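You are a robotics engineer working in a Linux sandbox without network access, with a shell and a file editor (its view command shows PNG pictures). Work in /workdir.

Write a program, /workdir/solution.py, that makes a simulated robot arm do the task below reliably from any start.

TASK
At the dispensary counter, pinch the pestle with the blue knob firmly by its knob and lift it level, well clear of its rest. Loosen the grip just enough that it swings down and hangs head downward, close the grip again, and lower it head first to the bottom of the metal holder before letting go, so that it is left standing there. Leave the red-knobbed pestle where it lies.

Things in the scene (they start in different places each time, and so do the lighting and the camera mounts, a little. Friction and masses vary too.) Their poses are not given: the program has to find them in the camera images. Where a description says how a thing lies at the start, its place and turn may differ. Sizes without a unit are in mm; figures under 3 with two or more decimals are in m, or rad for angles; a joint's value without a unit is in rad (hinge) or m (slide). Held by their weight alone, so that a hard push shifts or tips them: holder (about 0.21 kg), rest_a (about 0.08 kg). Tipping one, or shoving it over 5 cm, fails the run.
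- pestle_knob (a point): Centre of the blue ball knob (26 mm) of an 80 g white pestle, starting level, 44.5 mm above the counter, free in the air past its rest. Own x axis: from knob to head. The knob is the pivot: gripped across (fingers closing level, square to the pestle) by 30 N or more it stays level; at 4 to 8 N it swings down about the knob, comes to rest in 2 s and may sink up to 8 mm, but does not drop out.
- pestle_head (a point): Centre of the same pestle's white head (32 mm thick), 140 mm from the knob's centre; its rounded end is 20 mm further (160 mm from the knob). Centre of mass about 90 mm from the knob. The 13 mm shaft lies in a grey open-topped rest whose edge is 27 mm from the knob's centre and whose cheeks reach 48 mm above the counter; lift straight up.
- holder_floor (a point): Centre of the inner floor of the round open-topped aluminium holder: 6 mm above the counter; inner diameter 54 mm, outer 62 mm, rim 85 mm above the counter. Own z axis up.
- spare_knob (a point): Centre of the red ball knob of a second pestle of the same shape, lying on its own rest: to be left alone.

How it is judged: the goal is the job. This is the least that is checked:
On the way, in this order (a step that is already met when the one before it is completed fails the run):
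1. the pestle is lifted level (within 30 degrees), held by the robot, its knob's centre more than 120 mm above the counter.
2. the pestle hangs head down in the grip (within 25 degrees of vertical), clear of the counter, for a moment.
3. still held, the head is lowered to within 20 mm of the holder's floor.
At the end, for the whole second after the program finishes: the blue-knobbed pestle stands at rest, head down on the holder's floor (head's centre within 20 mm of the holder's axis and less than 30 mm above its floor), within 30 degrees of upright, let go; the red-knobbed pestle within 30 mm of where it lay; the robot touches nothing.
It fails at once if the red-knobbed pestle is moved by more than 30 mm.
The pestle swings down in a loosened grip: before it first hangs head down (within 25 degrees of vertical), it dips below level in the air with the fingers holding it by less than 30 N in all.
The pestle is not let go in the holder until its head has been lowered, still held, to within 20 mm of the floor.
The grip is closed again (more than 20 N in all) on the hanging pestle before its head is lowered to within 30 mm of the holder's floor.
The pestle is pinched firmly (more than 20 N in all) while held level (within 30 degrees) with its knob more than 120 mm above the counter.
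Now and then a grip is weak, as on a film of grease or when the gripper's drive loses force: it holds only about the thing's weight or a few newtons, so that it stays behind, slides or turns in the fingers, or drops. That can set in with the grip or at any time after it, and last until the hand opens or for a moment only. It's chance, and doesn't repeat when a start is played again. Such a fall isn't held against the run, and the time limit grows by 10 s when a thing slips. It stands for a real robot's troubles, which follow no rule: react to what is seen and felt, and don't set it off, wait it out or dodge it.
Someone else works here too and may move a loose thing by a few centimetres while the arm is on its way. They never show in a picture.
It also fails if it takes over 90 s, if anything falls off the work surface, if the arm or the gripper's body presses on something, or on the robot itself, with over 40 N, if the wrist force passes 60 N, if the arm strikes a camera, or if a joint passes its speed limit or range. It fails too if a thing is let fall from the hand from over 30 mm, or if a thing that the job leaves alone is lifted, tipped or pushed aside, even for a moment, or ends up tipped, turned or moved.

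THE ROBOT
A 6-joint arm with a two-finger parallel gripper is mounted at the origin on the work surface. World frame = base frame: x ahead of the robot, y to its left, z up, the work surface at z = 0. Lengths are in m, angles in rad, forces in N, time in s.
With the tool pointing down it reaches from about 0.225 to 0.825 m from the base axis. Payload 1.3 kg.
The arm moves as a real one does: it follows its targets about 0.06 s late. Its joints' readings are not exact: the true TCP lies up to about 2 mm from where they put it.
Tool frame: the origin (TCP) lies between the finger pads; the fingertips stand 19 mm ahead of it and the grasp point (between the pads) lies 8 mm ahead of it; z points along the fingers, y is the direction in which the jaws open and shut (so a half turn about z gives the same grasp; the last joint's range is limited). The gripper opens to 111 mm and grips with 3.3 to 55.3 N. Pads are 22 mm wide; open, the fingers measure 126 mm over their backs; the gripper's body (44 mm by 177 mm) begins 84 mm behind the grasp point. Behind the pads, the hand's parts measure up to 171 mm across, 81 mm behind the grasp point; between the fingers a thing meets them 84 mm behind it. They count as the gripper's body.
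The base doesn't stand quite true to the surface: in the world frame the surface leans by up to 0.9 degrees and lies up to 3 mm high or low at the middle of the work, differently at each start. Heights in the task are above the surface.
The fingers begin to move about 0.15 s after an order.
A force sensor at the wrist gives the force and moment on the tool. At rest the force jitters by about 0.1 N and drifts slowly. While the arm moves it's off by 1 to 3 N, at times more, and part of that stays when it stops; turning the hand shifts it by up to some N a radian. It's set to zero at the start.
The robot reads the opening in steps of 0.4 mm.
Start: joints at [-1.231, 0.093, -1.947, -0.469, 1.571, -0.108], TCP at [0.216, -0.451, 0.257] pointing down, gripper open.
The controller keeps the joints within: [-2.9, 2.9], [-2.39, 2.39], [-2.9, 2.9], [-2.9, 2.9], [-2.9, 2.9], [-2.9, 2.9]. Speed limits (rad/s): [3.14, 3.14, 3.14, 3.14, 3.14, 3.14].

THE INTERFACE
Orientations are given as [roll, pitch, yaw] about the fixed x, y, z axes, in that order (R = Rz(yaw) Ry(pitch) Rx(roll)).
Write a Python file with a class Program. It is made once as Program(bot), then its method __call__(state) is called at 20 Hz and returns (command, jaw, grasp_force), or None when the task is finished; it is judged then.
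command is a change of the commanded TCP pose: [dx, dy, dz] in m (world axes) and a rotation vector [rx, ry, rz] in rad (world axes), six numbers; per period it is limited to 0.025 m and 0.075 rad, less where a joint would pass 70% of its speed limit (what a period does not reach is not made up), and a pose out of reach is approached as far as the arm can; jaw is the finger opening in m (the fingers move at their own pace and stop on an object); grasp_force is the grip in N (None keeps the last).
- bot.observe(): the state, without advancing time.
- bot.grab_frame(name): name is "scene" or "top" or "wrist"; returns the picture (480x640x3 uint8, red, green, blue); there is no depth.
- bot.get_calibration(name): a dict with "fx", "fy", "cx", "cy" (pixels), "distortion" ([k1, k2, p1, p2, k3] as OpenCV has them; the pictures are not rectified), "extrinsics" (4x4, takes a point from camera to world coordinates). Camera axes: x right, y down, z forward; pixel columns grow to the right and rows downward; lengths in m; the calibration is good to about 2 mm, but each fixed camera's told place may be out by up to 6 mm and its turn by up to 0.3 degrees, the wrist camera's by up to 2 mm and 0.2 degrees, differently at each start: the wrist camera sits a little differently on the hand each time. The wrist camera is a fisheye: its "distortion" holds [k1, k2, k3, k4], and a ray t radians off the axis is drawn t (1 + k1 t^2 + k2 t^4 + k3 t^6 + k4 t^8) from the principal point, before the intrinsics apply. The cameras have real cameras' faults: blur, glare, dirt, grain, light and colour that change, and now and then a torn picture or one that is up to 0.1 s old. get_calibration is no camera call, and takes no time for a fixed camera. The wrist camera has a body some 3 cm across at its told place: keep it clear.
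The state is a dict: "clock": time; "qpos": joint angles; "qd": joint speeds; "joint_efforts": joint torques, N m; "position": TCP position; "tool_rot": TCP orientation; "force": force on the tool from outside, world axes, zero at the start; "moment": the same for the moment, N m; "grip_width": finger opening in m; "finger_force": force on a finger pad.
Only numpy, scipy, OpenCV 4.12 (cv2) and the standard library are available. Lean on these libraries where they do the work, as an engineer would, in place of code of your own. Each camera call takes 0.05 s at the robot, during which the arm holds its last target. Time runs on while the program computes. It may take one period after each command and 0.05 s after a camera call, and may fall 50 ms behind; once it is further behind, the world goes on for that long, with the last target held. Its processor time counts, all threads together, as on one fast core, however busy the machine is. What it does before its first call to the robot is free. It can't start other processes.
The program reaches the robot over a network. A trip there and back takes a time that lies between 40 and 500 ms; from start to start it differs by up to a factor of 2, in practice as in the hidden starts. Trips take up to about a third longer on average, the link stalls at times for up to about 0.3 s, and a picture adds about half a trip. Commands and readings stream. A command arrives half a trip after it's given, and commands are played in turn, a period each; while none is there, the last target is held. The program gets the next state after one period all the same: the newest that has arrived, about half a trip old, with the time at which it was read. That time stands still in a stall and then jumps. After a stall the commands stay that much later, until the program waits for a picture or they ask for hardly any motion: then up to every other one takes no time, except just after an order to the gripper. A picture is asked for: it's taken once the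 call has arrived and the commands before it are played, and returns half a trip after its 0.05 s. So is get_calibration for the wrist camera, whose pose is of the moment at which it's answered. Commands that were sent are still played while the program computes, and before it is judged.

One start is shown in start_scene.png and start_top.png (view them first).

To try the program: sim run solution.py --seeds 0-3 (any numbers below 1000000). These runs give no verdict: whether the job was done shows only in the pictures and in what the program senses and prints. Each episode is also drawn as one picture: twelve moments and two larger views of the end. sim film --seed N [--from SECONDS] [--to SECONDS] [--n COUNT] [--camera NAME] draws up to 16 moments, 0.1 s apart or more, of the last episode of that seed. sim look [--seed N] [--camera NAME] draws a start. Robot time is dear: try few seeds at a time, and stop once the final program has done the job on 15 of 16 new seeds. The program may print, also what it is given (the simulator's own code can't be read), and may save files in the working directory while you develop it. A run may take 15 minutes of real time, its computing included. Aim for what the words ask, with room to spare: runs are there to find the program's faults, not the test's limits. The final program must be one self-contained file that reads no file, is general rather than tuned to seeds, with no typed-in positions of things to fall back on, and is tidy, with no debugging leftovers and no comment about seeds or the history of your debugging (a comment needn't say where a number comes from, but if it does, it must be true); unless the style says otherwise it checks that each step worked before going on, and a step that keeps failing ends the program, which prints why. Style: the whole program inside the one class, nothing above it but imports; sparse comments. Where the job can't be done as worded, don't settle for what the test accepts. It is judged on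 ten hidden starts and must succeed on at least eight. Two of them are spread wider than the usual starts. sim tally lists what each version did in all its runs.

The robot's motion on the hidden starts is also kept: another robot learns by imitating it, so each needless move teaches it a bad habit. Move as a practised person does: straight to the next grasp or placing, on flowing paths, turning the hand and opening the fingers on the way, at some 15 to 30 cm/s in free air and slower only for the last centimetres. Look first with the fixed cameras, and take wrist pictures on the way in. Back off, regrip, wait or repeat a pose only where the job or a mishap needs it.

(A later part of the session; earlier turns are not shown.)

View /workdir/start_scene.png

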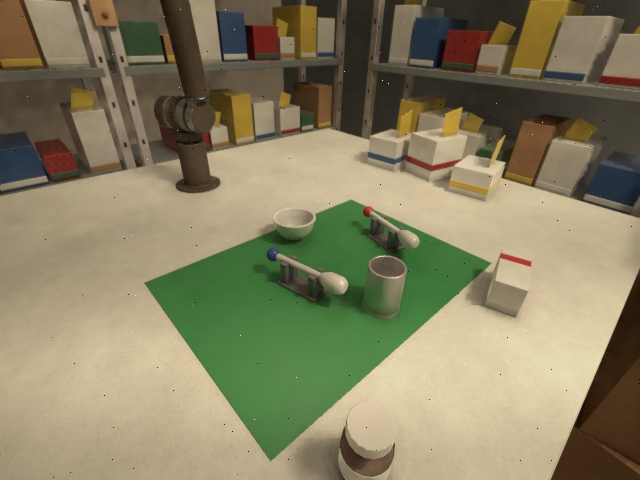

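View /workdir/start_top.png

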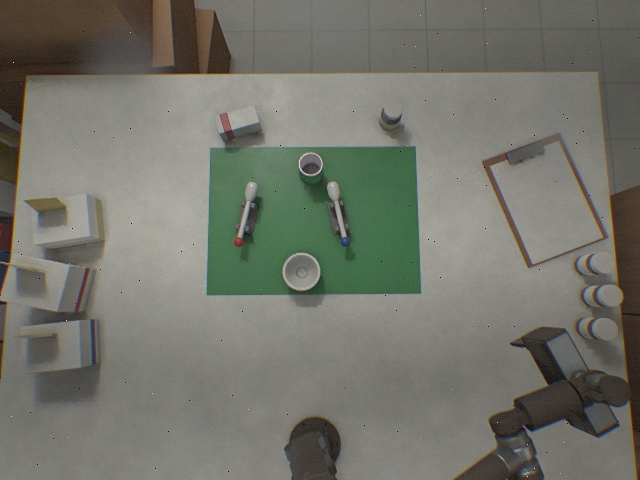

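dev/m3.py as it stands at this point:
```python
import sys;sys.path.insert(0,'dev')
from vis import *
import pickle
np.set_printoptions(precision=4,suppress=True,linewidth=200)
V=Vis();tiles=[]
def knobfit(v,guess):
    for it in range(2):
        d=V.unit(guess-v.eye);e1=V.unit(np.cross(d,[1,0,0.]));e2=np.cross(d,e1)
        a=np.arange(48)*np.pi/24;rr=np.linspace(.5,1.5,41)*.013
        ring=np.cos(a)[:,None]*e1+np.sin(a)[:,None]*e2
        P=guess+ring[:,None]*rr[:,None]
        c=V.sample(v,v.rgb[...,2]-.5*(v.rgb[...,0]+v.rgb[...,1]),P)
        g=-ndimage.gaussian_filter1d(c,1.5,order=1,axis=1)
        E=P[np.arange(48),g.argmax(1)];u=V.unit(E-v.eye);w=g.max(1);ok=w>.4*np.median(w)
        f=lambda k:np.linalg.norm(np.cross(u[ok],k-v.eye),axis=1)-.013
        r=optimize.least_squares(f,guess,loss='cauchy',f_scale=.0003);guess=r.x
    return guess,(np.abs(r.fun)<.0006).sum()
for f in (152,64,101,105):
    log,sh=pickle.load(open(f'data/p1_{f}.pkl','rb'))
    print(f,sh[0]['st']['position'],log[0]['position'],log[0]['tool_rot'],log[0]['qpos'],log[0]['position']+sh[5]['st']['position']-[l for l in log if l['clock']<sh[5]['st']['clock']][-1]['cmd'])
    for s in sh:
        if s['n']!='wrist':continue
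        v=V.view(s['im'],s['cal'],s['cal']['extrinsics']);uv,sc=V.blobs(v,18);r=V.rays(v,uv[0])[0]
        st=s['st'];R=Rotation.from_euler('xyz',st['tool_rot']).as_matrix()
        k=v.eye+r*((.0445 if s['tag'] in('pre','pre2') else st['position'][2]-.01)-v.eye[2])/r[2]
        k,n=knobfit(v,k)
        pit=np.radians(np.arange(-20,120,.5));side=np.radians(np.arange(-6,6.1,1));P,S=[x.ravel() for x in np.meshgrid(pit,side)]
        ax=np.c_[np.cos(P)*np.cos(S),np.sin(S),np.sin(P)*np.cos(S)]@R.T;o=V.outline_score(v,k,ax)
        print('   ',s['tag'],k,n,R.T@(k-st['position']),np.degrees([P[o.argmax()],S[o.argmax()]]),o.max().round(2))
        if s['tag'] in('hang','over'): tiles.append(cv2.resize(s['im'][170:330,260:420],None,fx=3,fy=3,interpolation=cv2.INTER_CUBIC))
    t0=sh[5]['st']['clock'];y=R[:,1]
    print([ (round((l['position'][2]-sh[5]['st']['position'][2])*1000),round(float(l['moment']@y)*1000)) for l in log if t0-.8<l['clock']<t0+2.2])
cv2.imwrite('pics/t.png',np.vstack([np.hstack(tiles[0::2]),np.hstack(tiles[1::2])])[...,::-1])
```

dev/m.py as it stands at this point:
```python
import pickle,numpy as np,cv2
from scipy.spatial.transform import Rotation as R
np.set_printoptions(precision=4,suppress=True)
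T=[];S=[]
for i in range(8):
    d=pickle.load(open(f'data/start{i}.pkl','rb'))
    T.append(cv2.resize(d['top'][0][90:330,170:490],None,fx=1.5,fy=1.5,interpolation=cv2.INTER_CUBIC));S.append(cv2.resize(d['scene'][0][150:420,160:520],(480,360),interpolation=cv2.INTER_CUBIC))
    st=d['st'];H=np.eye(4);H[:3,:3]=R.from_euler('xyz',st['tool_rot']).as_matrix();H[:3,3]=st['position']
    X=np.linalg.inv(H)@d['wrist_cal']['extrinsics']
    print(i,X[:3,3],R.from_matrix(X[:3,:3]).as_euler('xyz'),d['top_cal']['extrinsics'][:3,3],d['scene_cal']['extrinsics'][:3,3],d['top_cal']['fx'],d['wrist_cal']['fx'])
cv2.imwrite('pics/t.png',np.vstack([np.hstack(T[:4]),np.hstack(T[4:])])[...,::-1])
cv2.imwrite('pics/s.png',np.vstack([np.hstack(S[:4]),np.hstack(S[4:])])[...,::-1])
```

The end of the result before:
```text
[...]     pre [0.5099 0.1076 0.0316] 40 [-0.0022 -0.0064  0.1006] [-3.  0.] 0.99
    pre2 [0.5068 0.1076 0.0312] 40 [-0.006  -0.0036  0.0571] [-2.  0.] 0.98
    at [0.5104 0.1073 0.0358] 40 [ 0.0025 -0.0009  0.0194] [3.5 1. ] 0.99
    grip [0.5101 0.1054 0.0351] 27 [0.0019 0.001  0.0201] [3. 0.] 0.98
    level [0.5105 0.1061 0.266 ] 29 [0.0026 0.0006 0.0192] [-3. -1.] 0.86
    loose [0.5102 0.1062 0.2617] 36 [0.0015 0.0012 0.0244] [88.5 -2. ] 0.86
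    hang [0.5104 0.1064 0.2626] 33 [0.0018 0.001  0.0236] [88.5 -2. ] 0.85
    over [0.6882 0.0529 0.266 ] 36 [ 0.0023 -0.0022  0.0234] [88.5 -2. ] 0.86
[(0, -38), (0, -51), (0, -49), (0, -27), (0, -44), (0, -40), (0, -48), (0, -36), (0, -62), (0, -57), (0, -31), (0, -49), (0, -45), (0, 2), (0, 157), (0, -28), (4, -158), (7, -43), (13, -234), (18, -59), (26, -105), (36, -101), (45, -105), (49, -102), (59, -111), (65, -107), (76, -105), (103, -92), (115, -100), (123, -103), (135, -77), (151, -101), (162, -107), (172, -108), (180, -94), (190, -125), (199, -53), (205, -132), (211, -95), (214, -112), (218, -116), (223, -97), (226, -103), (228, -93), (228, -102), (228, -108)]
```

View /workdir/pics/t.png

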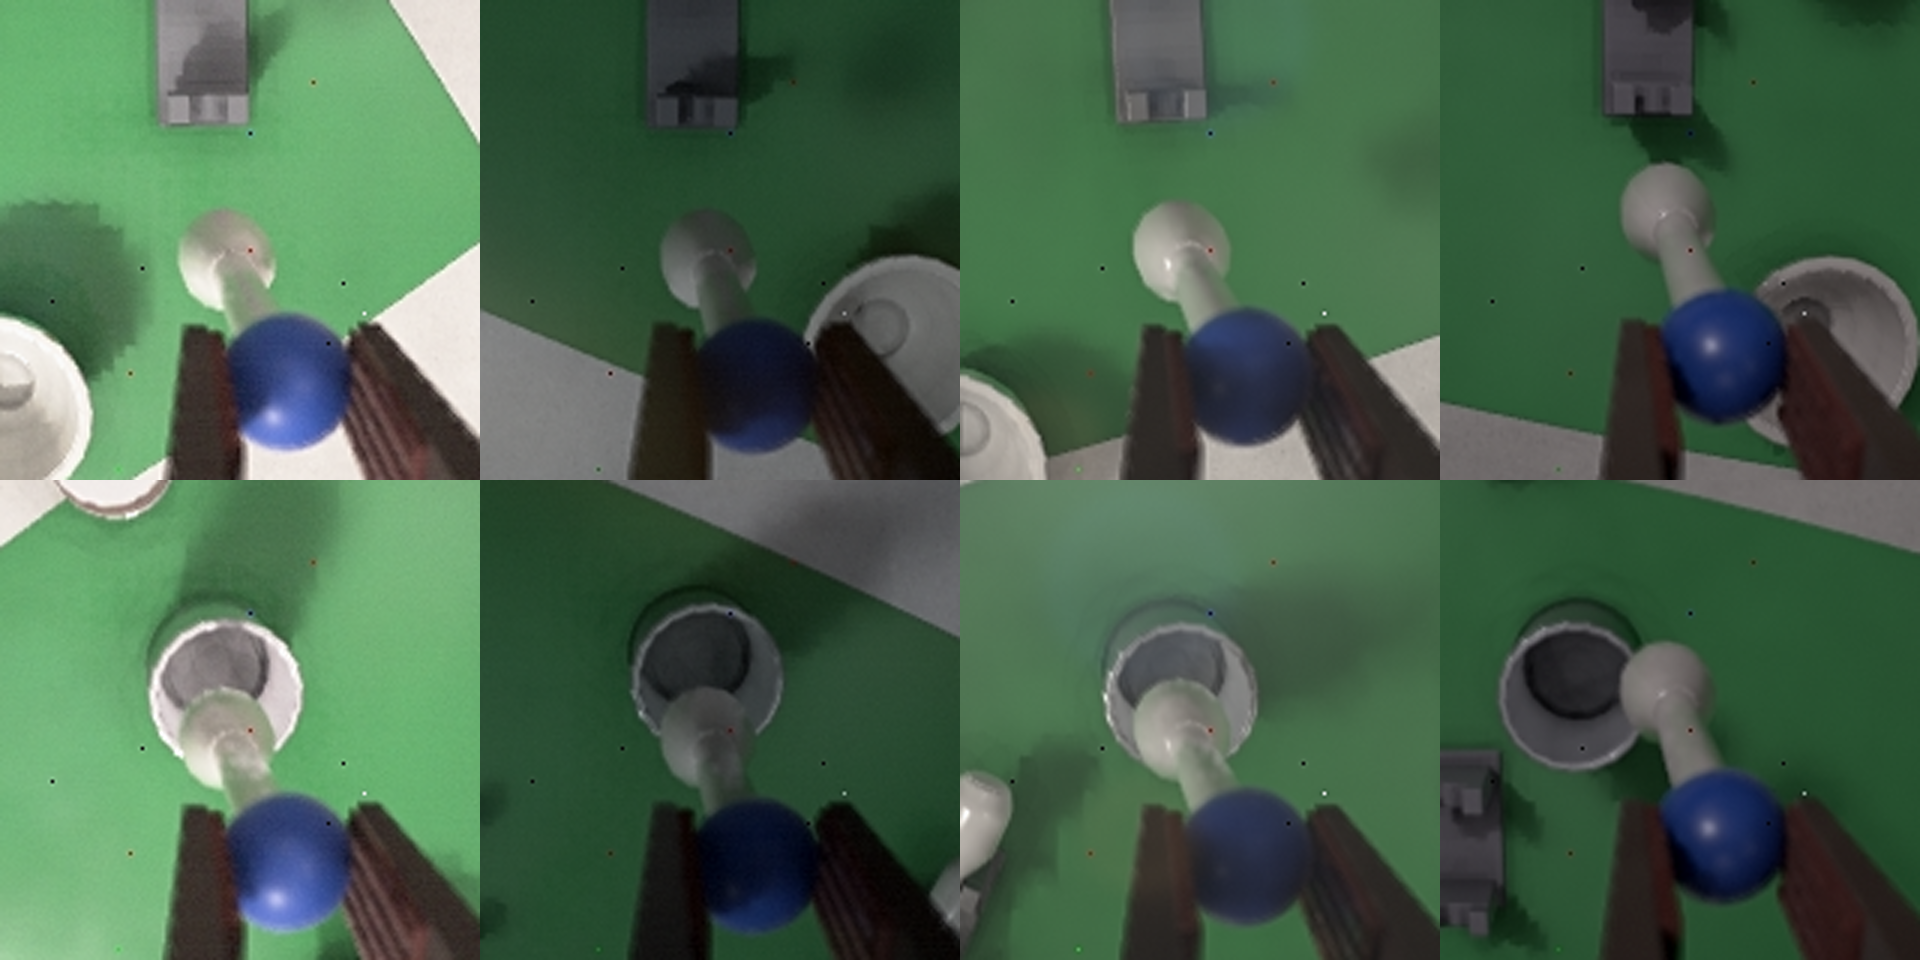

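```bash
cd /workdir; cat > dev/m4.py <<'E'
exec(open('dev/m3.py').read().split('for f in')[0])
tiles=[]
for f in (152,64,101,105):
    log,sh=pickle.load(open(f'data/p1_{f}.pkl','rb'))
    for s in (sh[2],sh[4]):
        v=V.view(s['im'],s['cal'],s['cal']['extrinsics']);uv,sc=V.blobs(v,18);r=V.rays(v,uv[0])[0]
        k0,n=knobfit(v,v.eye+r*(.0445-v.eye[2])/r[2]);r=V.unit(k0-v.eye)
        a=np.radians(np.arange(-60,60,.1));ax=np.c_[np.cos(a),np.sin(a),0*a]
        o=ndimage.uniform_filter1d(V.outline_score(v,k0,ax),15);ax=ax[o.argmax()]
        # tip: tangent ray to an end sphere of radius 12 mm
        ss=np.arange(.15,.185,.0001);w=V.sample(v,np.exp(v.white),k0+ss[:,None]*ax);e=ss[ndimage.gaussian_filter1d(w,3,order=1).argmin()]
        u=V.unit(k0+e*ax-v.eye)
        zf=optimize.brentq(lambda t:np.cross(u,t*r+.148*ax)@np.cross([0,0,1],ax)+.012*1,.1,.4) if 0 else None
        ts=np.arange(.12,.3,.0001);C=ts[:,None]*r+.148*ax;d=np.linalg.norm(np.cross(C,u),axis=1);i=len(ts)-1-np.argmax(d[::-1]<.012);k=v.eye+ts[i]*r
        t0=np.linalg.norm(k0-v.eye)
        print(f,s['tag'],k0,k,'radius bias px',(.013/ts[i]-.013/t0)*300)
        if s['tag']=='at':
            ss=np.arange(-.02,.17,.00025);tt=np.arange(-.025,.025,.00025);nn=np.cross([0,0,1],ax)
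            P=k+ss[None,:,None]*ax+tt[:,None,None]*nn
            tiles.append(cv2.remap(s['im'],V.project(v,P).astype(np.float32),None,cv2.INTER_CUBIC))
            g=ndimage.gaussian_filter1d(V.sample(v,np.exp(v.white),P),2,axis=0,order=1)
            print([(round(ss[j]*1000),round((tt[g[:,j].argmin()]-tt[g[:,j].argmax()])*500,1)) for j in range(480,730,12)])
cv2.imwrite('pics/t.png',np.vstack(tiles)[...,::-1])
E
python3 dev/m4.py | sed 's/np.float64//g'
```

View /workdir/pics/t.png

```text
152 pre [ 0.4782 -0.1518  0.0375] [ 0.4806 -0.1525  0.0458] radius bias px 0.5472087478475024
152 at [ 0.4781 -0.1519  0.041 ] [ 0.4801 -0.1526  0.046 ] radius bias px 0.7326452732507566
[(100, (6.0)), (103, (6.1)), (106, (6.4)), (109, (8.3)), (112, (9.8)), (115, (11.0)), (118, (12.5)), (121, (13.8)), (124, (15.1)), (127, (15.5)), (130, (15.5)), (133, (15.6)), (136, (15.6)), (139, (15.9)), (142, (15.9)), (145, (-2.4)), (148, (-1.5)), (151, (-1.3)), (154, (12.4)), (157, (10.5)), (160, (7.0))]
64 pre [0.4685 0.0574 0.0366] [0.4699 0.0588 0.0434] radius bias px 0.4600842176833285
64 at [0.4686 0.0605 0.0399] [0.4699 0.0614 0.0437] radius bias px 0.5552481895010273
[(100, (6.0)), (103, (6.0)), (106, (6.3)), (109, (7.6)), (112, (3.6)), (115, (1.0)), (118, (4.9)), (121, (13.6)), (124, (14.9)), (127, (15.5)), (130, (15.5)), (133, (15.4)), (136, (15.4)), (139, (15.6)), (142, (15.8)), (145, (15.6)), (148, (15.3)), (151, (14.0)), (154, (12.5)), (157, (10.5)), (160, (7.1))]
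101 pre [ 0.494  -0.1016  0.0343] [ 0.4962 -0.1017  0.0418] radius bias px 0.4986290885939181
101 at [ 0.4939 -0.1013  0.0369] [ 0.4961 -0.1015  0.0423] radius bias px 0.7685200224842468
[(100, (-0.9)), (103, (6.1)), (106, (6.5)), (109, (6.8)), (112, (9.6)), (115, (11.1)), (118, (12.5)), (121, (13.9)), (124, (15.0)), (127, (15.5)), (130, (15.5)), (133, (15.5)), (136, (15.6)), (139, (15.8)), (142, (15.6)), (145, (15.5)), (148, (15.3)), (151, (14.3)), (154, (12.5)), (157, (10.6)), (160, (7.1))]
105 pre [0.5099 0.1076 0.0316] [0.5128 0.1091 0.0441] radius bias px 0.8136262973838827
105 at [0.5105 0.1074 0.0361] [0.5132 0.1091 0.0445] radius bias px 1.1693138829670324
[(100, (5.9)), (103, (5.9)), (106, (6.3)), (109, (8.4)), (112, (9.8)), (115, (11.3)), (118, (12.5)), (121, (13.8)), (124, (15.1)), (127, (15.6)), (130, (15.6)), (133, (15.8)), (136, (15.6)), (139, (15.6)), (142, (15.8)), (145, (7.3)), (148, (1.1)), (151, (1.4)), (154, (12.9)), (157, (11.0)), (160, (8.3))]
```

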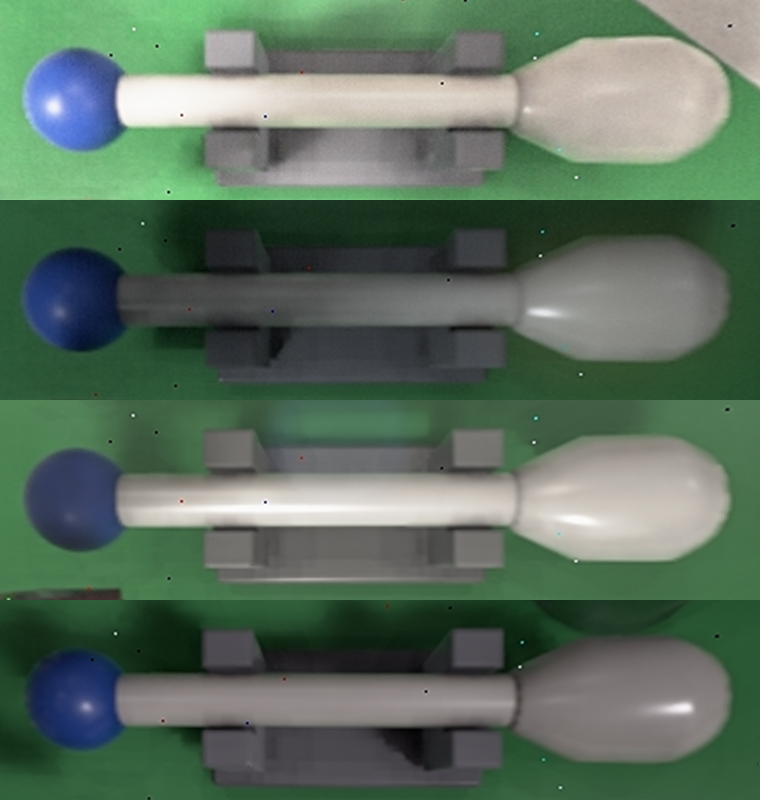

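```bash
cd /workdir; cat > solution.py <<'E'
from collections import deque
from itertools import combinations
from types import SimpleNamespace

import cv2
import numpy as np
from scipy import ndimage, optimize
from scipy.spatial.transform import Rotation


class Program:
    """Pinch the blue-knobbed pestle, let it swing head down and stand it in the holder."""

    KNOB_R, KNOB_Z, SHAFT_R, HEAD_AT, LENGTH = 0.013, 0.0445, 0.0065, 0.140, 0.160
    KNOB_SEEN_R = 0.01255  # the blue stops a little short of the true outline
    HEAD_PROFILE = np.array([[0.115, 0.011], [0.124, 0.0157], [0.146, 0.0158], [0.153, 0.013],
                             [0.158, 0.008], [0.160, 0.003]])  # distance from the knob, radius
    RIM_R, RIM_Z, FLOOR_Z = 0.029, 0.085, 0.006

    START = np.array([0.216, -0.451, 0.257, 0.0, 0.0, -1.123])  # x, y, z, tilt x, tilt y, yaw
    DT, SPEED, TURN_SPEED = 0.05, 0.26, 1.0
    BLEND = np.hanning(11)[1:-1] / np.hanning(11).sum()
    UP = np.array([0.0, 0.0, 1.0])
    OPEN, PINCH_DEPTH, CARRY_Z = 0.056, 0.004, 0.278
    FIRM, LOOSE, REGRIP = 45.0, (6.5, 4.5), 30.0
    ATTEMPTS = 5

    class Mishap(Exception):
        """A step went wrong; the pestle has to be picked up afresh."""

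    class GiveUp(Exception):
        """The job cannot go on."""

    def __init__(self, bot):
        self.bot = bot
        self.state = None
        self.history = deque(maxlen=8)
        self.target = self.START.copy()
        self.sent = self.START.copy()
        self.trail = deque([self.sent] * len(self.BLEND), maxlen=len(self.BLEND))
        self.jaw, self.force = self.OPEN, self.FIRM
        self.holding = self.swung = False
        self.seat = None
        self.counter = None
        self.steps = self.job()

    def __call__(self, state):
        self.note(state)
        try:
            return next(self.steps), self.jaw, self.force
        except StopIteration:
            return None
        except self.GiveUp as why:
            print(f"Giving up: {why}")
            return None

    # The job

    def job(self):
        knob, axis = self.first_look()
        for _ in range(self.ATTEMPTS):
            try:
                knob, axis = yield from self.approach(knob, axis)
                yield from self.pinch(knob, axis)
                yield from self.lift(axis)
                held = yield from self.swing()
                held = yield from self.align(held)
                yield from self.lower(held)
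                yield from self.release()
                print("The pestle stands in the holder.")
                return
            except self.Mishap as why:
                print(f"{self.state['clock']:.1f} s: {why}")
                reason = why
            knob, axis = yield from self.recover(knob, axis)
        raise self.GiveUp(f"{self.ATTEMPTS} attempts failed, the last because {reason}")

    def first_look(self):
        self.calibration = {name: self.bot.get_calibration(name) for name in ("top", "scene", "wrist")}
        self.note(self.bot.observe())
        self.hand_eye = np.linalg.inv(self.tool_pose()) @ self.calibration["wrist"]["extrinsics"]
        x, y, _ = self.state["position"]
        self.shoulder_offset = np.hypot(x, y) * np.sin(np.arctan2(y, x) - self.state["qpos"][0])
        for _ in range(4):
            views = [self.look("top"), self.look("scene")]
            self.overview = views[0]
            self.holder = self.find_rim(views, np.array([0.55, 0.0]), 0.42, 0.002)
            pestle = self.survey(views)
            if self.holder is not None and pestle is not None:
                return pestle
        raise self.GiveUp("the fixed cameras do not show both the blue pestle and the holder")

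    def approach(self, knob, axis):
        self.jaw = self.OPEN
        for _ in range(4):
            hover = np.r_[knob[:2], max(knob[2], self.KNOB_Z) + 0.07]
            yaw = self.grasp_yaw(knob, axis)
            far = np.linalg.norm(hover[:2] - self.target[:2]) > 0.08
            yield from self.line(hover + far * 0.025 * self.UP, yaw)
            yield from self.line(hover, speed=0.15)
            yield from self.settle()
            seen = self.inspect(knob)
            if seen is None:
                continue
            shift = np.linalg.norm(seen[0] - knob)
            knob, axis = seen
            if shift < 0.025 and abs(self.grasp_yaw(knob, axis) - yaw) < 0.5:
                return knob, axis
        raise self.Mishap("the wrist camera does not find the pestle lying still under the hand")

    def pinch(self, knob, axis):
        if self.counter is None:
            knob[2] = (knob[2] + self.KNOB_Z) / 2
            self.counter = knob[2] - self.KNOB_Z
        grasp = np.r_[knob[:2], max(knob[2] + self.PINCH_DEPTH, self.counter + 0.023)]
        blocked = self.pushed_up(8.0)
        yield from self.line(grasp + 0.035 * self.UP, self.grasp_yaw(knob, axis), speed=0.14)
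        yield from self.line(grasp + 0.010 * self.UP, speed=0.10, until=blocked)
        yield from self.line(grasp, speed=0.05, until=blocked)
        yield from self.settle()
        if blocked():
            raise self.Mishap("the fingers met something on the way down")
        self.seat = grasp
        self.jaw, self.force = 0.0, self.FIRM
        firm = yield from self.wait(2.0, lambda: self.state["finger_force"] > 32)
        if not firm or not 0.021 < self.state["grip_width"] < 0.029:
            raise self.Mishap("the fingers did not close firmly on the knob")
        self.holding = True

    def lift(self, axis):
        yield from self.wait(0.1)
        pivot = self.unit(np.cross(self.UP, axis))
        unloaded = np.median([s["moment"] @ pivot for s in list(self.history)[-3:]])

        def loaded():
            recent = list(self.history)[-3:]
            return (recent[0]["position"][2] > self.seat[2] + 0.010
                    and np.median([s["moment"] @ pivot for s in recent]) > unloaded + 0.045)

        # Ease it out of the rest until the wrist feels the head's weight; failing that, look.
        if not (yield from self.line(self.seat + 0.06 * self.UP, speed=0.06, until=loaded)):
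            if not (yield from self.wait(0.3, loaded)):
                yield from self.settle()
                if self.in_hand().axis @ axis < np.cos(0.26):
                    raise self.Mishap("the pestle turned in the fingers as it left its place")
        self.seat = None
        yield from self.line(np.r_[self.target[:2], self.counter + self.CARRY_Z], speed=0.2)
        yield from self.settle()
        was_standing = self.swung and axis[2] < -0.7
        if not was_standing and abs(self.in_hand().axis[2]) > np.sin(0.42):
            raise self.Mishap("the pestle did not stay level")

    def swing(self):
        for force in self.LOOSE:
            self.force = force
            yield from self.wait(2.1)
            self.force = self.REGRIP
            if not (yield from self.wait(1.8, lambda: self.state["finger_force"] > 22)):
                raise self.Mishap("the grip did not close again")
            held = self.in_hand()
            if held.axis[2] < -np.cos(0.38):
                self.swung = True
                self.update_holder(held.view)
                return held
        raise self.Mishap("the pestle did not swing down")

    def align(self, held):
        """Bring the pestle, plumb, to just above the holder's mouth."""
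        for _ in range(4):
            yield from self.line(*self.upright_pose(held, self.RIM_Z + 0.022), speed=0.2)
            yield from self.settle()
            held = self.in_hand(held)
            if not self.update_holder(held.view):
                self.update_holder(self.look("scene"))
                continue
            head = held.knob + self.HEAD_AT * held.axis
            if np.linalg.norm(head[:2] - self.holder) < 0.012 and held.axis[2] < -np.cos(0.1):
                return held
        raise self.Mishap("the head could not be lined up with the holder")

    def lower(self, held):
        mouth, yaw, tilt = self.upright_pose(held, self.RIM_Z + 0.010)
        floor = self.upright_pose(held, self.FLOOR_Z)[0]
        jammed = self.pushed_up(6.0)
        yield from self.line(mouth, yaw, tilt, speed=0.06)
        yield from self.line(floor + 0.009 * self.UP, speed=0.09, until=jammed)
        touched = self.pushed_up(3.0)
        yield from self.line(floor - 0.009 * self.UP, speed=0.012, until=touched)
        self.halt()
        yield from self.wait(0.6, touched)
        if self.state["position"][2] > floor[2] + 0.016:
            yield from self.line(mouth + 0.02 * self.UP, speed=0.1)
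            raise self.Mishap("the head stopped short of the holder's floor")
        if touched():
            yield from self.line(np.r_[self.target[:2], self.state["position"][2]], speed=0.05)

    def release(self):
        yield from self.wait(0.2)
        yield from self.let_go()
        yield from self.line(self.target[:3] + 0.08 * self.UP, tilt=(0, 0), speed=0.15)
        yield from self.settle()
        last = None
        for _ in range(10):
            knob = self.find_knob(self.look("wrist"), np.r_[self.holder, self.counter + 0.16], 0.085)
            if knob is None:
                knob = (self.survey([self.look("wrist"), self.look("scene")]) or [None])[0]
            if knob is None:
                continue
            if np.linalg.norm(knob[:2] - self.holder) > 0.08 or not 0.125 < knob[2] - self.counter < 0.19:
                break
            if last is not None and np.linalg.norm((knob - last)[:2]) < 0.001:
                return
            last = knob
        else:
            if last is not None:
                raise self.GiveUp("the pestle is in the holder but does not come to rest")
        raise self.Mishap("the pestle is not standing in the holder")

    def let_go(self):
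        self.holding = False
        self.jaw = self.OPEN
        yield from self.wait(0.35)
        if not (yield from self.wait(2.0, lambda: self.state["grip_width"] > 0.032)):
            raise self.GiveUp("the fingers do not open")

    # Mishaps

    def recover(self, knob, axis):
        """Get the pestle lying free and the hand above it; return where it lies."""
        was_holding, self.holding = self.holding, False
        seat, self.seat = self.seat, None
        yield from self.settle()
        still_held = was_holding and self.state["grip_width"] > 0.006
        if still_held and seat is not None:
            yield from self.line(seat, speed=0.07)
            yield from self.settle()
        elif still_held:
            knob, axis = yield from self.lay_down()
        yield from self.let_go()
        if seat is not None or (still_held and self.target[2] < 0.1):
            return knob, axis
        yield from self.line(np.r_[self.target[:2], max(self.target[2], 0.25)], tilt=(0, 0))
        yield from self.settle()
        for _ in range(4):
            pestle = self.survey([self.look(name) for name in ("scene", "top", "wrist")])
            if pestle is not None:
                return pestle
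        raise self.GiveUp("the pestle is nowhere to be seen within reach")

    def lay_down(self):
        """Touch the hanging head to a clear stretch of counter and draw the knob back and down."""
        run = 0.23
        knob, axis = self.clear_stretch(run)
        high = self.LENGTH + self.PINCH_DEPTH + 0.004
        yield from self.line(np.r_[self.target[:2], self.counter + self.CARRY_Z], tilt=(0, 0))
        yield from self.line(np.r_[(knob + run * axis)[:2], self.target[2]], self.grasp_yaw(knob, axis), speed=0.2)
        for angle in np.linspace(0, np.arccos(0.024 / high), 12):
            if self.state["grip_width"] < 0.006:
                break
            point = knob + run * (1 - np.sin(angle)) * axis
            yield from self.line(np.r_[point[:2], self.counter + high * np.cos(angle)], speed=0.12)
            self.force = self.LOOSE[0]
        yield from self.settle()
        return knob, axis

    def clear_stretch(self, run):
        step, size, corner = 0.005, 200, np.array([0.0, -0.5])
        plan = ndimage.gaussian_filter(self.plan_view(self.overview, corner, size, step, 0.03), 0.7)
        free = np.hypot(*np.gradient(plan)) < 0.05
        clearance = ndimage.distance_transform_edt(free) * step
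        radius, bearing, turn = (g.ravel() for g in np.meshgrid(
            np.arange(0.3, 0.62, 0.01), np.arange(-0.8, 0.8, 0.025), np.linspace(-1.8, 1.8, 19)))
        knobs = radius[:, None] * np.c_[np.cos(bearing), np.sin(bearing)]
        axes = np.c_[np.cos(bearing + turn), np.sin(bearing + turn)]
        points = knobs + np.linspace(0, run, 10)[:, None, None] * axes
        cells = np.moveaxis((points - corner) / step, -1, 0)
        room = ndimage.map_coordinates(clearance, cells, order=0).min(0)
        room = np.minimum(room, np.linalg.norm(points - self.holder, axis=-1).min(0) - 0.05)
        reach = np.linalg.norm(points, axis=-1)
        glare = ndimage.map_coordinates(plan, cells, order=0).mean(0)  # it shows best on dark ground
        score = (np.minimum(room, 0.06) - 0.015 * glare - (reach.max(0) > 0.72) - (reach.min(0) < 0.29)
                 - 0.02 * np.linalg.norm(points[-1] - self.target[:2], axis=1))
        best = score.argmax()
        return np.r_[knobs[best], self.counter + self.KNOB_R], np.r_[axes[best], 0.0]

    # Motion

    def note(self, state):
        self.state = state
        if not self.history or state["clock"] > self.history[-1]["clock"]:
            self.history.append(state)

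    def tick(self):
        """Send one period's command; averaging the recent targets rounds corners, starts and stops."""
        self.trail.append(self.target.copy())
        pose = self.BLEND @ np.array(self.trail)
        turn = self.attitude(pose[5], pose[3:5]) * self.attitude(self.sent[5], self.sent[3:5]).inv()
        command = np.r_[pose[:3] - self.sent[:3], turn.as_rotvec()]
        self.sent = pose
        yield command
        if self.holding and self.state["grip_width"] < 0.018:
            raise self.Mishap("the knob slipped out of the fingers")

    def line(self, position, yaw=None, tilt=None, speed=SPEED, until=None):
        start = self.target
        goal = np.r_[position, start[3:5] if tilt is None else tilt, start[5] if yaw is None else yaw]
        change = goal - start
        duration = max(np.linalg.norm(change[:3]) / speed, abs(change[5]) / self.TURN_SPEED,
                       np.linalg.norm(change[3:5]) / (0.4 * self.TURN_SPEED))
        for pose in np.linspace(start, goal, int(np.ceil(duration / self.DT)) + 1)[1:]:
            if until and until():
                return True
            self.target = pose
            yield from self.tick()
        return False

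    def wait(self, duration, until=None):
        for _ in range(round(duration / self.DT)):
            if until and until():
                return True
            yield from self.tick()
        return False

    def settle(self):
        yield from self.wait((len(self.BLEND) - 1) * self.DT)

    def halt(self):
        self.target = self.sent.copy()
        self.trail.extend([self.sent] * len(self.BLEND))

    def pushed_up(self, threshold):
        if not hasattr(self, "rest_force") or threshold > 3:
            self.rest_force = self.state["force"][2]
        return lambda: min(s["force"][2] for s in list(self.history)[-2:]) > self.rest_force + threshold

    def tool_pose(self):
        pose = np.eye(4)
        pose[:3, :3] = Rotation.from_euler("xyz", self.state["tool_rot"]).as_matrix()
        pose[:3, 3] = self.state["position"]
        return pose

    @staticmethod
    def attitude(yaw, tilt=(0, 0)):
        return Rotation.from_rotvec([*tilt, 0]) * Rotation.from_euler("xyz", [np.pi, 0, yaw])

    def base_angle(self, point):
        return np.arctan2(point[1], point[0]) - np.arcsin(self.shoulder_offset / np.hypot(*point[:2]))

    def grasp_yaw(self, knob, axis):
        """Yaw that puts the camera over the shaft, as far as the last joint allows."""
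        base = self.base_angle(knob)
        heading = np.arctan2(axis[1], axis[0])
        if axis[2] < -0.98:
            return self.target[5]
        if axis[2] < -0.7:
            return base + (heading - base + np.pi / 2) % np.pi - np.pi / 2
        return base + np.clip((heading - base + np.pi) % (2 * np.pi) - np.pi, -2.82, 2.82)

    def upright_pose(self, held, height):
        """Hand pose that has the pestle plumb on the holder's axis, its end at the given height."""
        base = self.base_angle(self.holder)
        yaw = np.clip(self.target[5], base - 2.0, base + 2.0)
        plumb = Rotation.align_vectors([-self.UP], [self.attitude(yaw).apply(held.tool_axis)])[0]
        tilt = plumb.as_rotvec()[:2]
        knob = np.r_[self.holder, self.counter + height + self.LENGTH]
        return knob - self.attitude(yaw, tilt).apply(held.tool_knob), yaw, tilt

    # Seeing

    def look(self, name):
        image = self.bot.grab_frame(name)
        self.note(self.bot.observe())
        cal = self.calibration[name]
        pose = cal["extrinsics"]
        if name == "wrist":
            pose = self.tool_pose() @ self.hand_eye
            if np.linalg.norm(self.state["position"] - self.sent[:3]) > 0.015 > np.abs(self.state["qd"]).max():
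                self.sent = np.r_[self.state["position"], self.sent[3:]]  # the arm fell short of its target
                self.halt()
        return self.make_view(image, cal, pose)

    @staticmethod
    def make_view(image, cal, pose):
        median = cv2.medianBlur(image, 3)
        clean = np.where(cv2.absdiff(image, median) > 70, median, image)
        r, g, b = cv2.split(cv2.GaussianBlur(clean.astype(np.float32), (0, 0), 0.6))
        other = np.maximum(r, g)
        return SimpleNamespace(
            K=np.array([[cal["fx"], 0, cal["cx"]], [0, cal["fy"], cal["cy"]], [0, 0, 1.0]]),
            D=np.array(cal["distortion"], float), lens=cv2.fisheye if len(cal["distortion"]) == 4 else cv2,
            R=pose[:3, :3], eye=pose[:3, 3], white=np.log(0.7 * r + 0.3 * b + 10),
            blue=(b - other) / (b + other + 20), chroma=b - (r + g) / 2)

    @staticmethod
    def unit(vectors):
        return vectors / np.maximum(np.linalg.norm(vectors, axis=-1, keepdims=True), 1e-9)

    @staticmethod
    def directions(yaws, pitches):
        yaw, pitch = (g.ravel() for g in np.meshgrid(np.radians(yaws), np.radians(pitches)))
        return np.c_[np.cos(yaw) * np.cos(pitch), np.sin(yaw) * np.cos(pitch), np.sin(pitch)]

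    @staticmethod
    def sample(view, channel, points):
        local = ((points - view.eye) @ view.R).reshape(-1, 1, 3)
        local[..., 2] = np.maximum(local[..., 2], 1e-3)
        pixels = view.lens.projectPoints(local, np.zeros(3), np.zeros(3), view.K, view.D)[0].reshape(-1, 2)
        return ndimage.map_coordinates(channel, pixels.T[::-1], order=1, mode="nearest").reshape(points.shape[:-1])

    @staticmethod
    def plan_view(view, corner, size, step, height):
        """The picture redrawn on a level plane, rows along x and columns along y."""
        to_camera = view.R.T @ np.c_[[0, step, 0], [step, 0, 0], np.r_[corner, height] - view.eye]
        maps = view.lens.initUndistortRectifyMap(
            view.K, view.D, np.linalg.inv(to_camera), np.eye(3), (size, size), cv2.CV_32FC1)
        return cv2.remap(view.white, *maps, cv2.INTER_LINEAR, borderMode=cv2.BORDER_REPLICATE)

    def find_rim(self, views, centre, reach, step):
        """Centre of the thin bright ring at rim height, or None. Further views only confirm it."""
        margin = int(0.04 / step)
        size = int(2 * reach / step)
        corner = centre - reach
        scores = []
        for view in views:
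            plan = self.plan_view(view, corner - margin * step, size + 2 * margin, step,
                                  (self.counter or 0.0) + self.RIM_Z)
            score = np.zeros((size, size), np.float32)
            for spoke in self.directions(np.arange(32) * 11.25, [0])[:, :2]:
                offsets = np.rint(margin + np.outer(self.RIM_R + np.array([-0.0055, 0, 0.0055]), spoke) / step)
                inner, ring, outer = (plan[x:x + size, y:y + size] for x, y in offsets.astype(int))
                score += np.clip((ring - np.maximum(inner, outer)) / 0.12, -0.3, 1)
                score += 0.5 * np.clip((ring - inner) / 0.12, -1, 1)
            scores.append(score / 48)
        slack = np.ones((int(0.04 / step) | 1,) * 2, np.uint8)
        total = scores[0] + sum(cv2.dilate(score, slack) for score in scores[1:])
        peak = np.unravel_index(total.argmax(), total.shape)
        if total[peak] < 0.36 * len(views):
            return None
        weight = np.maximum(total - total[peak] + 0.2 * abs(scores[0][peak]) + 1e-3, 0)
        labels = ndimage.label(weight)[0]
        return corner + step * np.array(ndimage.center_of_mass(weight, labels, labels[peak]))

    def update_holder(self, view):
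        rim = self.find_rim([view], self.holder, 0.07, 0.001)
        if rim is not None:
            self.holder = rim
        return rim is not None

    def blue_rays(self, view, distance):
        """Rays to knob-sized blue spots, with their strengths, strongest first."""
        radius = view.K[0, 0] * self.KNOB_R / distance
        spot = cv2.GaussianBlur(view.blue, (0, 0), radius / 2) - cv2.blur(view.blue, (int(4 * radius) | 1,) * 2)
        peaks = spot == cv2.dilate(spot, np.ones((int(3 * radius) | 1,) * 2, np.uint8))
        rows, cols = np.nonzero(peaks & (spot > 0.04))
        order = np.argsort(-spot[rows, cols])[:25]
        if not len(order):
            return np.zeros((0, 3)), np.zeros(0)
        flat = view.lens.undistortPoints(np.c_[cols, rows][order, None].astype(float), view.K, view.D)
        return self.unit(np.c_[flat[:, 0], np.ones(len(order))] @ view.R.T), spot[rows, cols][order]

    def find_knob(self, view, guess, within):
        """Centre of the ball whose outline a wrist picture shows near the guess, or None."""
        distance = np.linalg.norm(guess - view.eye)
        rays = self.blue_rays(view, distance)[0]
        for ray in rays[np.linalg.norm(np.cross(rays, guess - view.eye), axis=1) < within][:2]:
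            knob = view.eye + distance * ray
            frame = Rotation.align_vectors([ray], [self.UP])[0]
            spokes = frame.apply(self.directions(np.arange(48) * 7.5, [0]))
            for _ in range(2):
                points = knob + spokes[:, None] * np.linspace(0.5, 1.5, 41)[:, None] * self.KNOB_R
                fall = -ndimage.gaussian_filter1d(self.sample(view, view.chroma, points), 1.5, order=1)
                sharp = fall.max(1) >= 0.4 * np.median(np.abs(fall.max(1)))
                edge = self.unit(points[np.arange(48), fall.argmax(1)] - view.eye)[sharp]
                fit = optimize.least_squares(
                    lambda c: np.linalg.norm(np.cross(edge, c - view.eye), axis=1) - self.KNOB_SEEN_R,
                    knob, loss="cauchy", f_scale=0.0003, max_nfev=30)
                knob = fit.x
            if np.sum(np.abs(fit.fun) < 0.0007) >= 20 and self.sample(view, view.blue, knob[None])[0] > 0.03:
                return knob
        return None

    def outline_score(self, view, knob, axes, gap=1.5):
        """How well edges in the picture follow the pestle's outline, for each trial axis."""
        along, radius = self.HEAD_PROFILE.T
        sight = self.unit(knob + self.HEAD_AT * axes - view.eye)
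        side = self.unit(np.cross(axes, sight))
        angles = np.linspace(-2.05, 2.05, 14)[:, None]
        normals = np.cos(angles) * np.cross(sight, side)[:, None] + np.sin(angles) * side[:, None]
        axial = np.einsum("nkj,nj->nk", normals, axes)[..., None]
        outermost = (axial * along + np.sqrt(np.maximum(1 - axial ** 2, 0)) * radius).argmax(-1)[..., None]
        head = along[outermost] * axes[:, None] + radius[outermost] * self.unit(normals - axial * axes[:, None])
        flanks = np.tile([1, -1], 5)[:, None] * side[:, None]
        shaft = np.repeat(np.linspace(0.04, 0.104, 5), 2)[:, None] * axes[:, None] + self.SHAFT_R * flanks
        points = knob + np.concatenate([head, shaft], 1)
        across = (np.concatenate([normals, flanks], 1) * gap / view.K[0, 0]
                  * np.linalg.norm(points - view.eye, axis=-1, keepdims=True))
        inside, outside = self.sample(view, view.white, np.stack([points - across, points + across]))
        contrast = np.maximum(inside - outside, 0.7 * (outside - inside))
        return (contrast / (contrast + 0.12)).mean(1)

    def fit_axis(self, view, knob, axes):
        coarse = self.outline_score(view, knob, axes, 2.5)
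        best = None
        for index in np.argsort(-coarse)[:3]:
            fine = self.directions(*[np.arange(-1.6, 1.7, 0.4)] * 2)
            fine = Rotation.align_vectors([axes[index]], [[1, 0, 0]])[0].apply(fine)
            score = self.outline_score(view, knob, fine)
            if best is None or score.max() > best[1]:
                best = fine[score.argmax()], score.max()
        return best

    def resting_axes(self, knob, step):
        """Directions in which a pestle that nobody holds can lie from this knob."""
        rise = np.array([0.075, 0.005]) - knob[2]
        high, low = np.degrees(np.arcsin(np.clip(rise / self.HEAD_AT, -1, 1)))
        pitches = np.arange(np.floor(low / (2 * step)), high / (2 * step)) * 2 * step
        return self.directions(np.arange(0, 360, step), pitches)

    def survey(self, views):
        """Rough knob position and axis of the blue pestle anywhere within reach, or None."""
        middle = np.array([0.5, 0.0, self.KNOB_Z])
        spots = [(view, *self.blue_rays(view, np.linalg.norm(middle - view.eye))) for view in views]
        guesses = [view.eye + ray * (z - view.eye[2]) / ray[2] for view, rays, _ in spots
                   for ray in rays if ray[2] < -0.1 for z in (self.KNOB_Z, self.KNOB_R)]
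        for (a, rays_a, _), (b, rays_b, _) in combinations(spots, 2):
            for u in rays_a:
                for w in rays_b[np.abs(self.unit(np.cross(u, rays_b)) @ (b.eye - a.eye)) < 0.02]:
                    s, t = np.linalg.lstsq(np.c_[u, -w], b.eye - a.eye, rcond=None)[0]
                    guesses.append((a.eye + s * u + b.eye + t * w) / 2)
        candidates = []
        for guess in guesses:
            if not (0.23 < np.hypot(*guess[:2]) < 0.82 and guess[0] > 0.1 and -0.005 < guess[2] < 0.2):
                continue
            seen, support = [], 0.0
            for view, rays, strength in spots:
                miss = np.linalg.norm(np.cross(rays, guess - view.eye), axis=1)
                if len(miss) and miss.min() < 0.02:
                    ray = rays[miss.argmin()]
                    seen.append((view, view.eye + ray * (ray @ (guess - view.eye))))
                    support += strength[miss.argmin()] * (1 - miss.min() / 0.04)
            if seen:
                candidates.append((support, guess, seen))
        best, tried = None, []
        for support, guess, seen in sorted(candidates, key=lambda c: -c[0]):
            if len(tried) == 3 or (best and best[0] > 1.2):
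                break
            if any(np.linalg.norm(guess - other) < 0.025 for other in tried):
                continue
            tried.append(guess)
            axes = self.resting_axes(guess, 3)
            outline = sum(self.outline_score(view, knob, axes) for view, knob in seen)
            if outline.max() > 0.4 and (best is None or support + outline.max() > best[0]):
                best = support + outline.max(), guess, axes[outline.argmax()]
        return best and best[1:]

    def inspect(self, guess):
        view = self.look("wrist")
        knob = self.find_knob(view, guess, 0.09)
        if knob is None:
            return None
        axis, score = self.fit_axis(view, knob, self.resting_axes(knob, 3))
        return (knob, axis) if score > 0.3 else None

    def in_hand(self, before=None):
        """How the pestle sits in the fingers, from a wrist picture."""
        for _ in range(3):
            view = self.look("wrist")
            pose = self.tool_pose()
            turn, origin = pose[:3, :3], pose[:3, 3]
            knob = self.find_knob(view, origin + 0.007 * turn[:, 2], 0.018)
            if knob is None:
                continue
            if before is None:
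                axes = self.directions(np.arange(-35, 125, 1.5), np.arange(-6, 6.1, 2) + self.skew)[:, [0, 2, 1]]
            else:
                spread = self.directions(*[np.arange(-6, 6.1, 1.5)] * 2)
                axes = Rotation.align_vectors([before.tool_axis], [[1, 0, 0]])[0].apply(spread)
            axis, score = self.fit_axis(view, knob, axes @ turn.T)
            if score > 0.25:
                return SimpleNamespace(view=view, knob=knob, axis=axis,
                                       tool_knob=(knob - origin) @ turn, tool_axis=axis @ turn)
        raise self.Mishap("the wrist camera does not show the pestle in the fingers")
E
python3 - <<'E'
s=open('/workdir/solution.py').read()
s=s.replace("""        self.holding = True

    def lift""","""        self.holding = True
        self.skew = np.degrees(np.arcsin(axis @ self.tool_pose()[:3, 1]))

    def lift""")
s=s.replace("""    def pushed_up(self, threshold):
        if not hasattr(self, "rest_force") or threshold > 3:
            self.rest_force = self.state["force"][2]
        return lambda: min(s["force"][2] for s in list(self.history)[-2:]) > self.rest_force + threshold
""","""    def pushed_up(self, threshold):
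        \"\"\"A test of whether the upward force on the tool has since grown by the threshold.\"\"\"
        limit = self.state["force"][2] + threshold
        return lambda: min(s["force"][2] for s in list(self.history)[-2:]) > limit
""")
s=s.replace("""        jammed = self.pushed_up(6.0)
""","""        jammed, touched = self.pushed_up(6.0), self.pushed_up(3.0)
""").replace("""        touched = self.pushed_up(3.0)
""","")
open('/workdir/solution.py','w').write(s)
E
cat > dev/t2.py <<'E'
import sys;sys.path.insert(0,'.')
from solution import *
import pickle,time
np.set_printoptions(precision=4,suppress=True,linewidth=200)
P=Program(None)
for i in range(8):
    d=pickle.load(open(f'data/start{i}.pkl','rb'))
    t=time.process_time()
    vs=[P.make_view(d[n][0],d[n+'_cal'],d[n+'_cal']['extrinsics']) for n in('top','scene')]
    h=P.find_rim(vs,np.array([.55,0]),.42,.002);t1=time.process_time();p=P.survey(vs);t2=time.process_time()
    P.overview=vs[0];P.holder=h;P.counter=0;P.target=np.r_[p[0],0,0,0]
    print(i,h,p,'%.2f %.2f'%(t1-t,t2-t1),P.clear_stretch(.23),'%.2f'%(time.process_time()-t2))
for f in (152,64,101,105):
    log,sh=pickle.load(open(f'data/p1_{f}.pkl','rb'))
    V=lambda s:P.make_view(s['im'],s['cal'],s['cal']['extrinsics'])
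    P.holder=P.find_rim([V(sh[0]),V(sh[1])],np.array([.55,0]),.42,.002);print(f,P.holder);P.skew=0;held=None
    for s in sh:
        if s['n']!='wrist':continue
        v=V(s);P.look=lambda n:v;P.state=s['st2'];t=time.process_time()
        if s['tag'].startswith('pre'): print('  ',s['tag'],P.inspect(np.r_[s['st']['position'][:2],.0445]),'%.2f'%(time.process_time()-t))
        elif s['tag']!='at':
            held=P.in_hand(held if s['tag']=='over' else None);a=held.tool_axis
            print('  ',s['tag'],held.tool_knob,np.degrees([np.arctan2(a[2],a[0]),a[1]]),P.outline_score(v,held.knob,held.axis[None]),'%.2f'%(time.process_time()-t),P.find_rim([v],P.holder,.07,.001))
E
python3 dev/t2.py
```

```text
0 [0.66   0.0374] (array([ 0.4991, -0.1019,  0.0493]), array([ 0.9511, -0.309 ,  0.    ])) 0.18 0.15 (array([0.4282, 0.1938, 0.013 ]), array([ 0.5612, -0.8277,  0.    ])) 0.16
1 [0.702 0.006] (array([0.4627, 0.0641, 0.0395]), array([0.9135, 0.4067, 0.    ])) 0.15 0.11 (array([0.4464, 0.202 , 0.013 ]), array([0.9997, 0.025 , 0.    ])) 0.13
2 [ 0.6664 -0.054 ] (array([ 0.4825, -0.153 ,  0.0579]), array([ 0.809 , -0.5878,  0.    ])) 0.16 0.10 (array([0.4464, 0.202 , 0.013 ]), array([ 0.7144, -0.6997,  0.    ])) 0.14
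3 [0.6891 0.0568] (array([0.5132, 0.1049, 0.0435]), array([0.9781, 0.2079, 0.    ])) 0.11 0.09 (array([ 0.2843, -0.0958,  0.013 ]), array([0.0956, 0.9954, 0.    ])) 0.13
4 [0.482  0.0734] (array([ 0.4288, -0.1323,  0.0507]), array([ 0.9945, -0.1045,  0.    ])) 0.11 0.10 (array([0.3022, 0.0692, 0.013 ]), array([-0.0042, -1.    ,  0.    ])) 0.14
5 [ 0.646  -0.1025] (array([ 0.519 , -0.2336,  0.0549]), array([ 0.9285, -0.3564, -0.1045])) 0.11 0.09 (array([0.4466, 0.1758, 0.013 ]), array([ 0.6786, -0.7345,  0.    ])) 0.11
6 [ 0.6325 -0.05  ] (array([0.411 , 0.1161, 0.0445]), array([ 0.9781, -0.2079,  0.    ])) 0.11 0.10 (array([0.4373, 0.1979, 0.013 ]), array([ 0.9847, -0.1741,  0.    ])) 0.15
7 [0.671  0.0919] (array([0.3928, 0.1613, 0.0542]), array([1., 0., 0.])) 0.14 0.10 (array([0.2996, 0.015 , 0.013 ]), array([-0.2756,  0.9613,  0.    ])) 0.13
152 [ 0.6664 -0.054 ]
   pre (array([ 0.4807, -0.1525,  0.0465]), array([ 0.809 , -0.5878, -0.007 ])) 0.07
   pre2 (array([ 0.4779, -0.1513,  0.0449]), array([ 0.8088, -0.5877, -0.0209])) 0.08
   grip [0.001  0.0005 0.0091] [ 1.6995 -1.9989] [0.8155] 0.08 [ 0.6625 -0.0557]
   level [-0.0008  0.0012  0.0131] [116.1428   7.9426] [0.585] 0.10 [ 0.6623 -0.0549]
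   loose [0.0011 0.0005 0.0106] [94.3699 -1.1855] [0.5961] 0.11 [ 0.6621 -0.0552]
   hang [0.0012 0.0005 0.0102] [116.1449   7.9429] [0.6033] 0.08 [ 0.6621 -0.0552]
   over [0.0018 0.0003 0.0085] [116.816    7.1816] [0.5328] 0.06 [ 0.6618 -0.0543]
64 [0.702 0.006]
   pre (array([0.4704, 0.0594, 0.0462]), array([ 0.9307,  0.3647, -0.0279])) 0.06
   pre2 (array([0.468 , 0.0603, 0.0445]), array([ 0.9332,  0.3582, -0.0279])) 0.06
   grip [-0.0009 -0.0014  0.0073] [ 1.4031 -0.7984] [0.7946] 0.07 [ 0.7014 -0.0009]
   level [ 0.0003 -0.0019  0.005 ] [ 5.095 -0.395] [0.6816] 0.07 [0.7068 0.001 ]
   loose [-0.0002 -0.0016  0.0118] [94.3664 -0.1604] [0.5792] 0.07 [0.7059 0.0006]
   hang [-0.0001 -0.0018  0.0116] [95.2597 -0.1149] [0.5724] 0.07 [0.7056 0.0008]
   over [-0.0001 -0.0018  0.0112] [93.9146  0.2506] [0.6193] 0.05 [ 0.7089 -0.0007]
101 [0.66   0.0374]
   pre (array([ 0.4971, -0.1017,  0.0449]), array([ 0.9507, -0.3089, -0.0279])) 0.08
   pre2 (array([ 0.4944, -0.1012,  0.0435]), array([ 0.9485, -0.3155, -0.0279])) 0.07
   grip [0.0009 0.0005 0.0105] [ 0.2978 -4.4043] [0.7829] 0.09 [0.6528 0.033 ]
   level [0.0023 0.0002 0.0097] [ 7.2973 -4.0191] [0.6437] 0.10 [0.6542 0.0357]
   loose [0.0021 0.0005 0.0107] [93.0147 -2.235 ] [0.6546] 0.09 [0.6539 0.0356]
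   hang [0.0022 0.0004 0.0105] [94.     -1.9996] [0.6515] 0.08 [0.6539 0.0356]
   over [ 0.003  -0.      0.0084] [94.2326 -1.4841] [0.5652] 0.07 None
105 [0.6891 0.0568]
   pre (array([0.5122, 0.1088, 0.0413]), array([0.9792, 0.201 , 0.0279])) 0.08
   pre2 (array([0.5093, 0.1089, 0.0392]), array([0.9809, 0.1942, 0.007 ])) 0.08
   grip [0.0042 0.0003 0.0142] [-0.904 -0.798] [0.794] 0.09 [0.6736 0.081 ]
   level [ 0.0045 -0.0002  0.0138] [ 2.096  -0.3959] [0.6966] 0.08 [0.6749 0.0821]
   loose [0.0036 0.0005 0.019 ] [89.6502 -1.2559] [0.7292] 0.10 [0.6736 0.0818]
   hang [0.0042 0.0002 0.0172] [89.9693 -1.0087] [0.7168] 0.09 [0.6736 0.0818]
   over [ 0.0042 -0.      0.0163] [89.9693 -1.0087] [0.7598] 0.06 [0.6763 0.0864]
```

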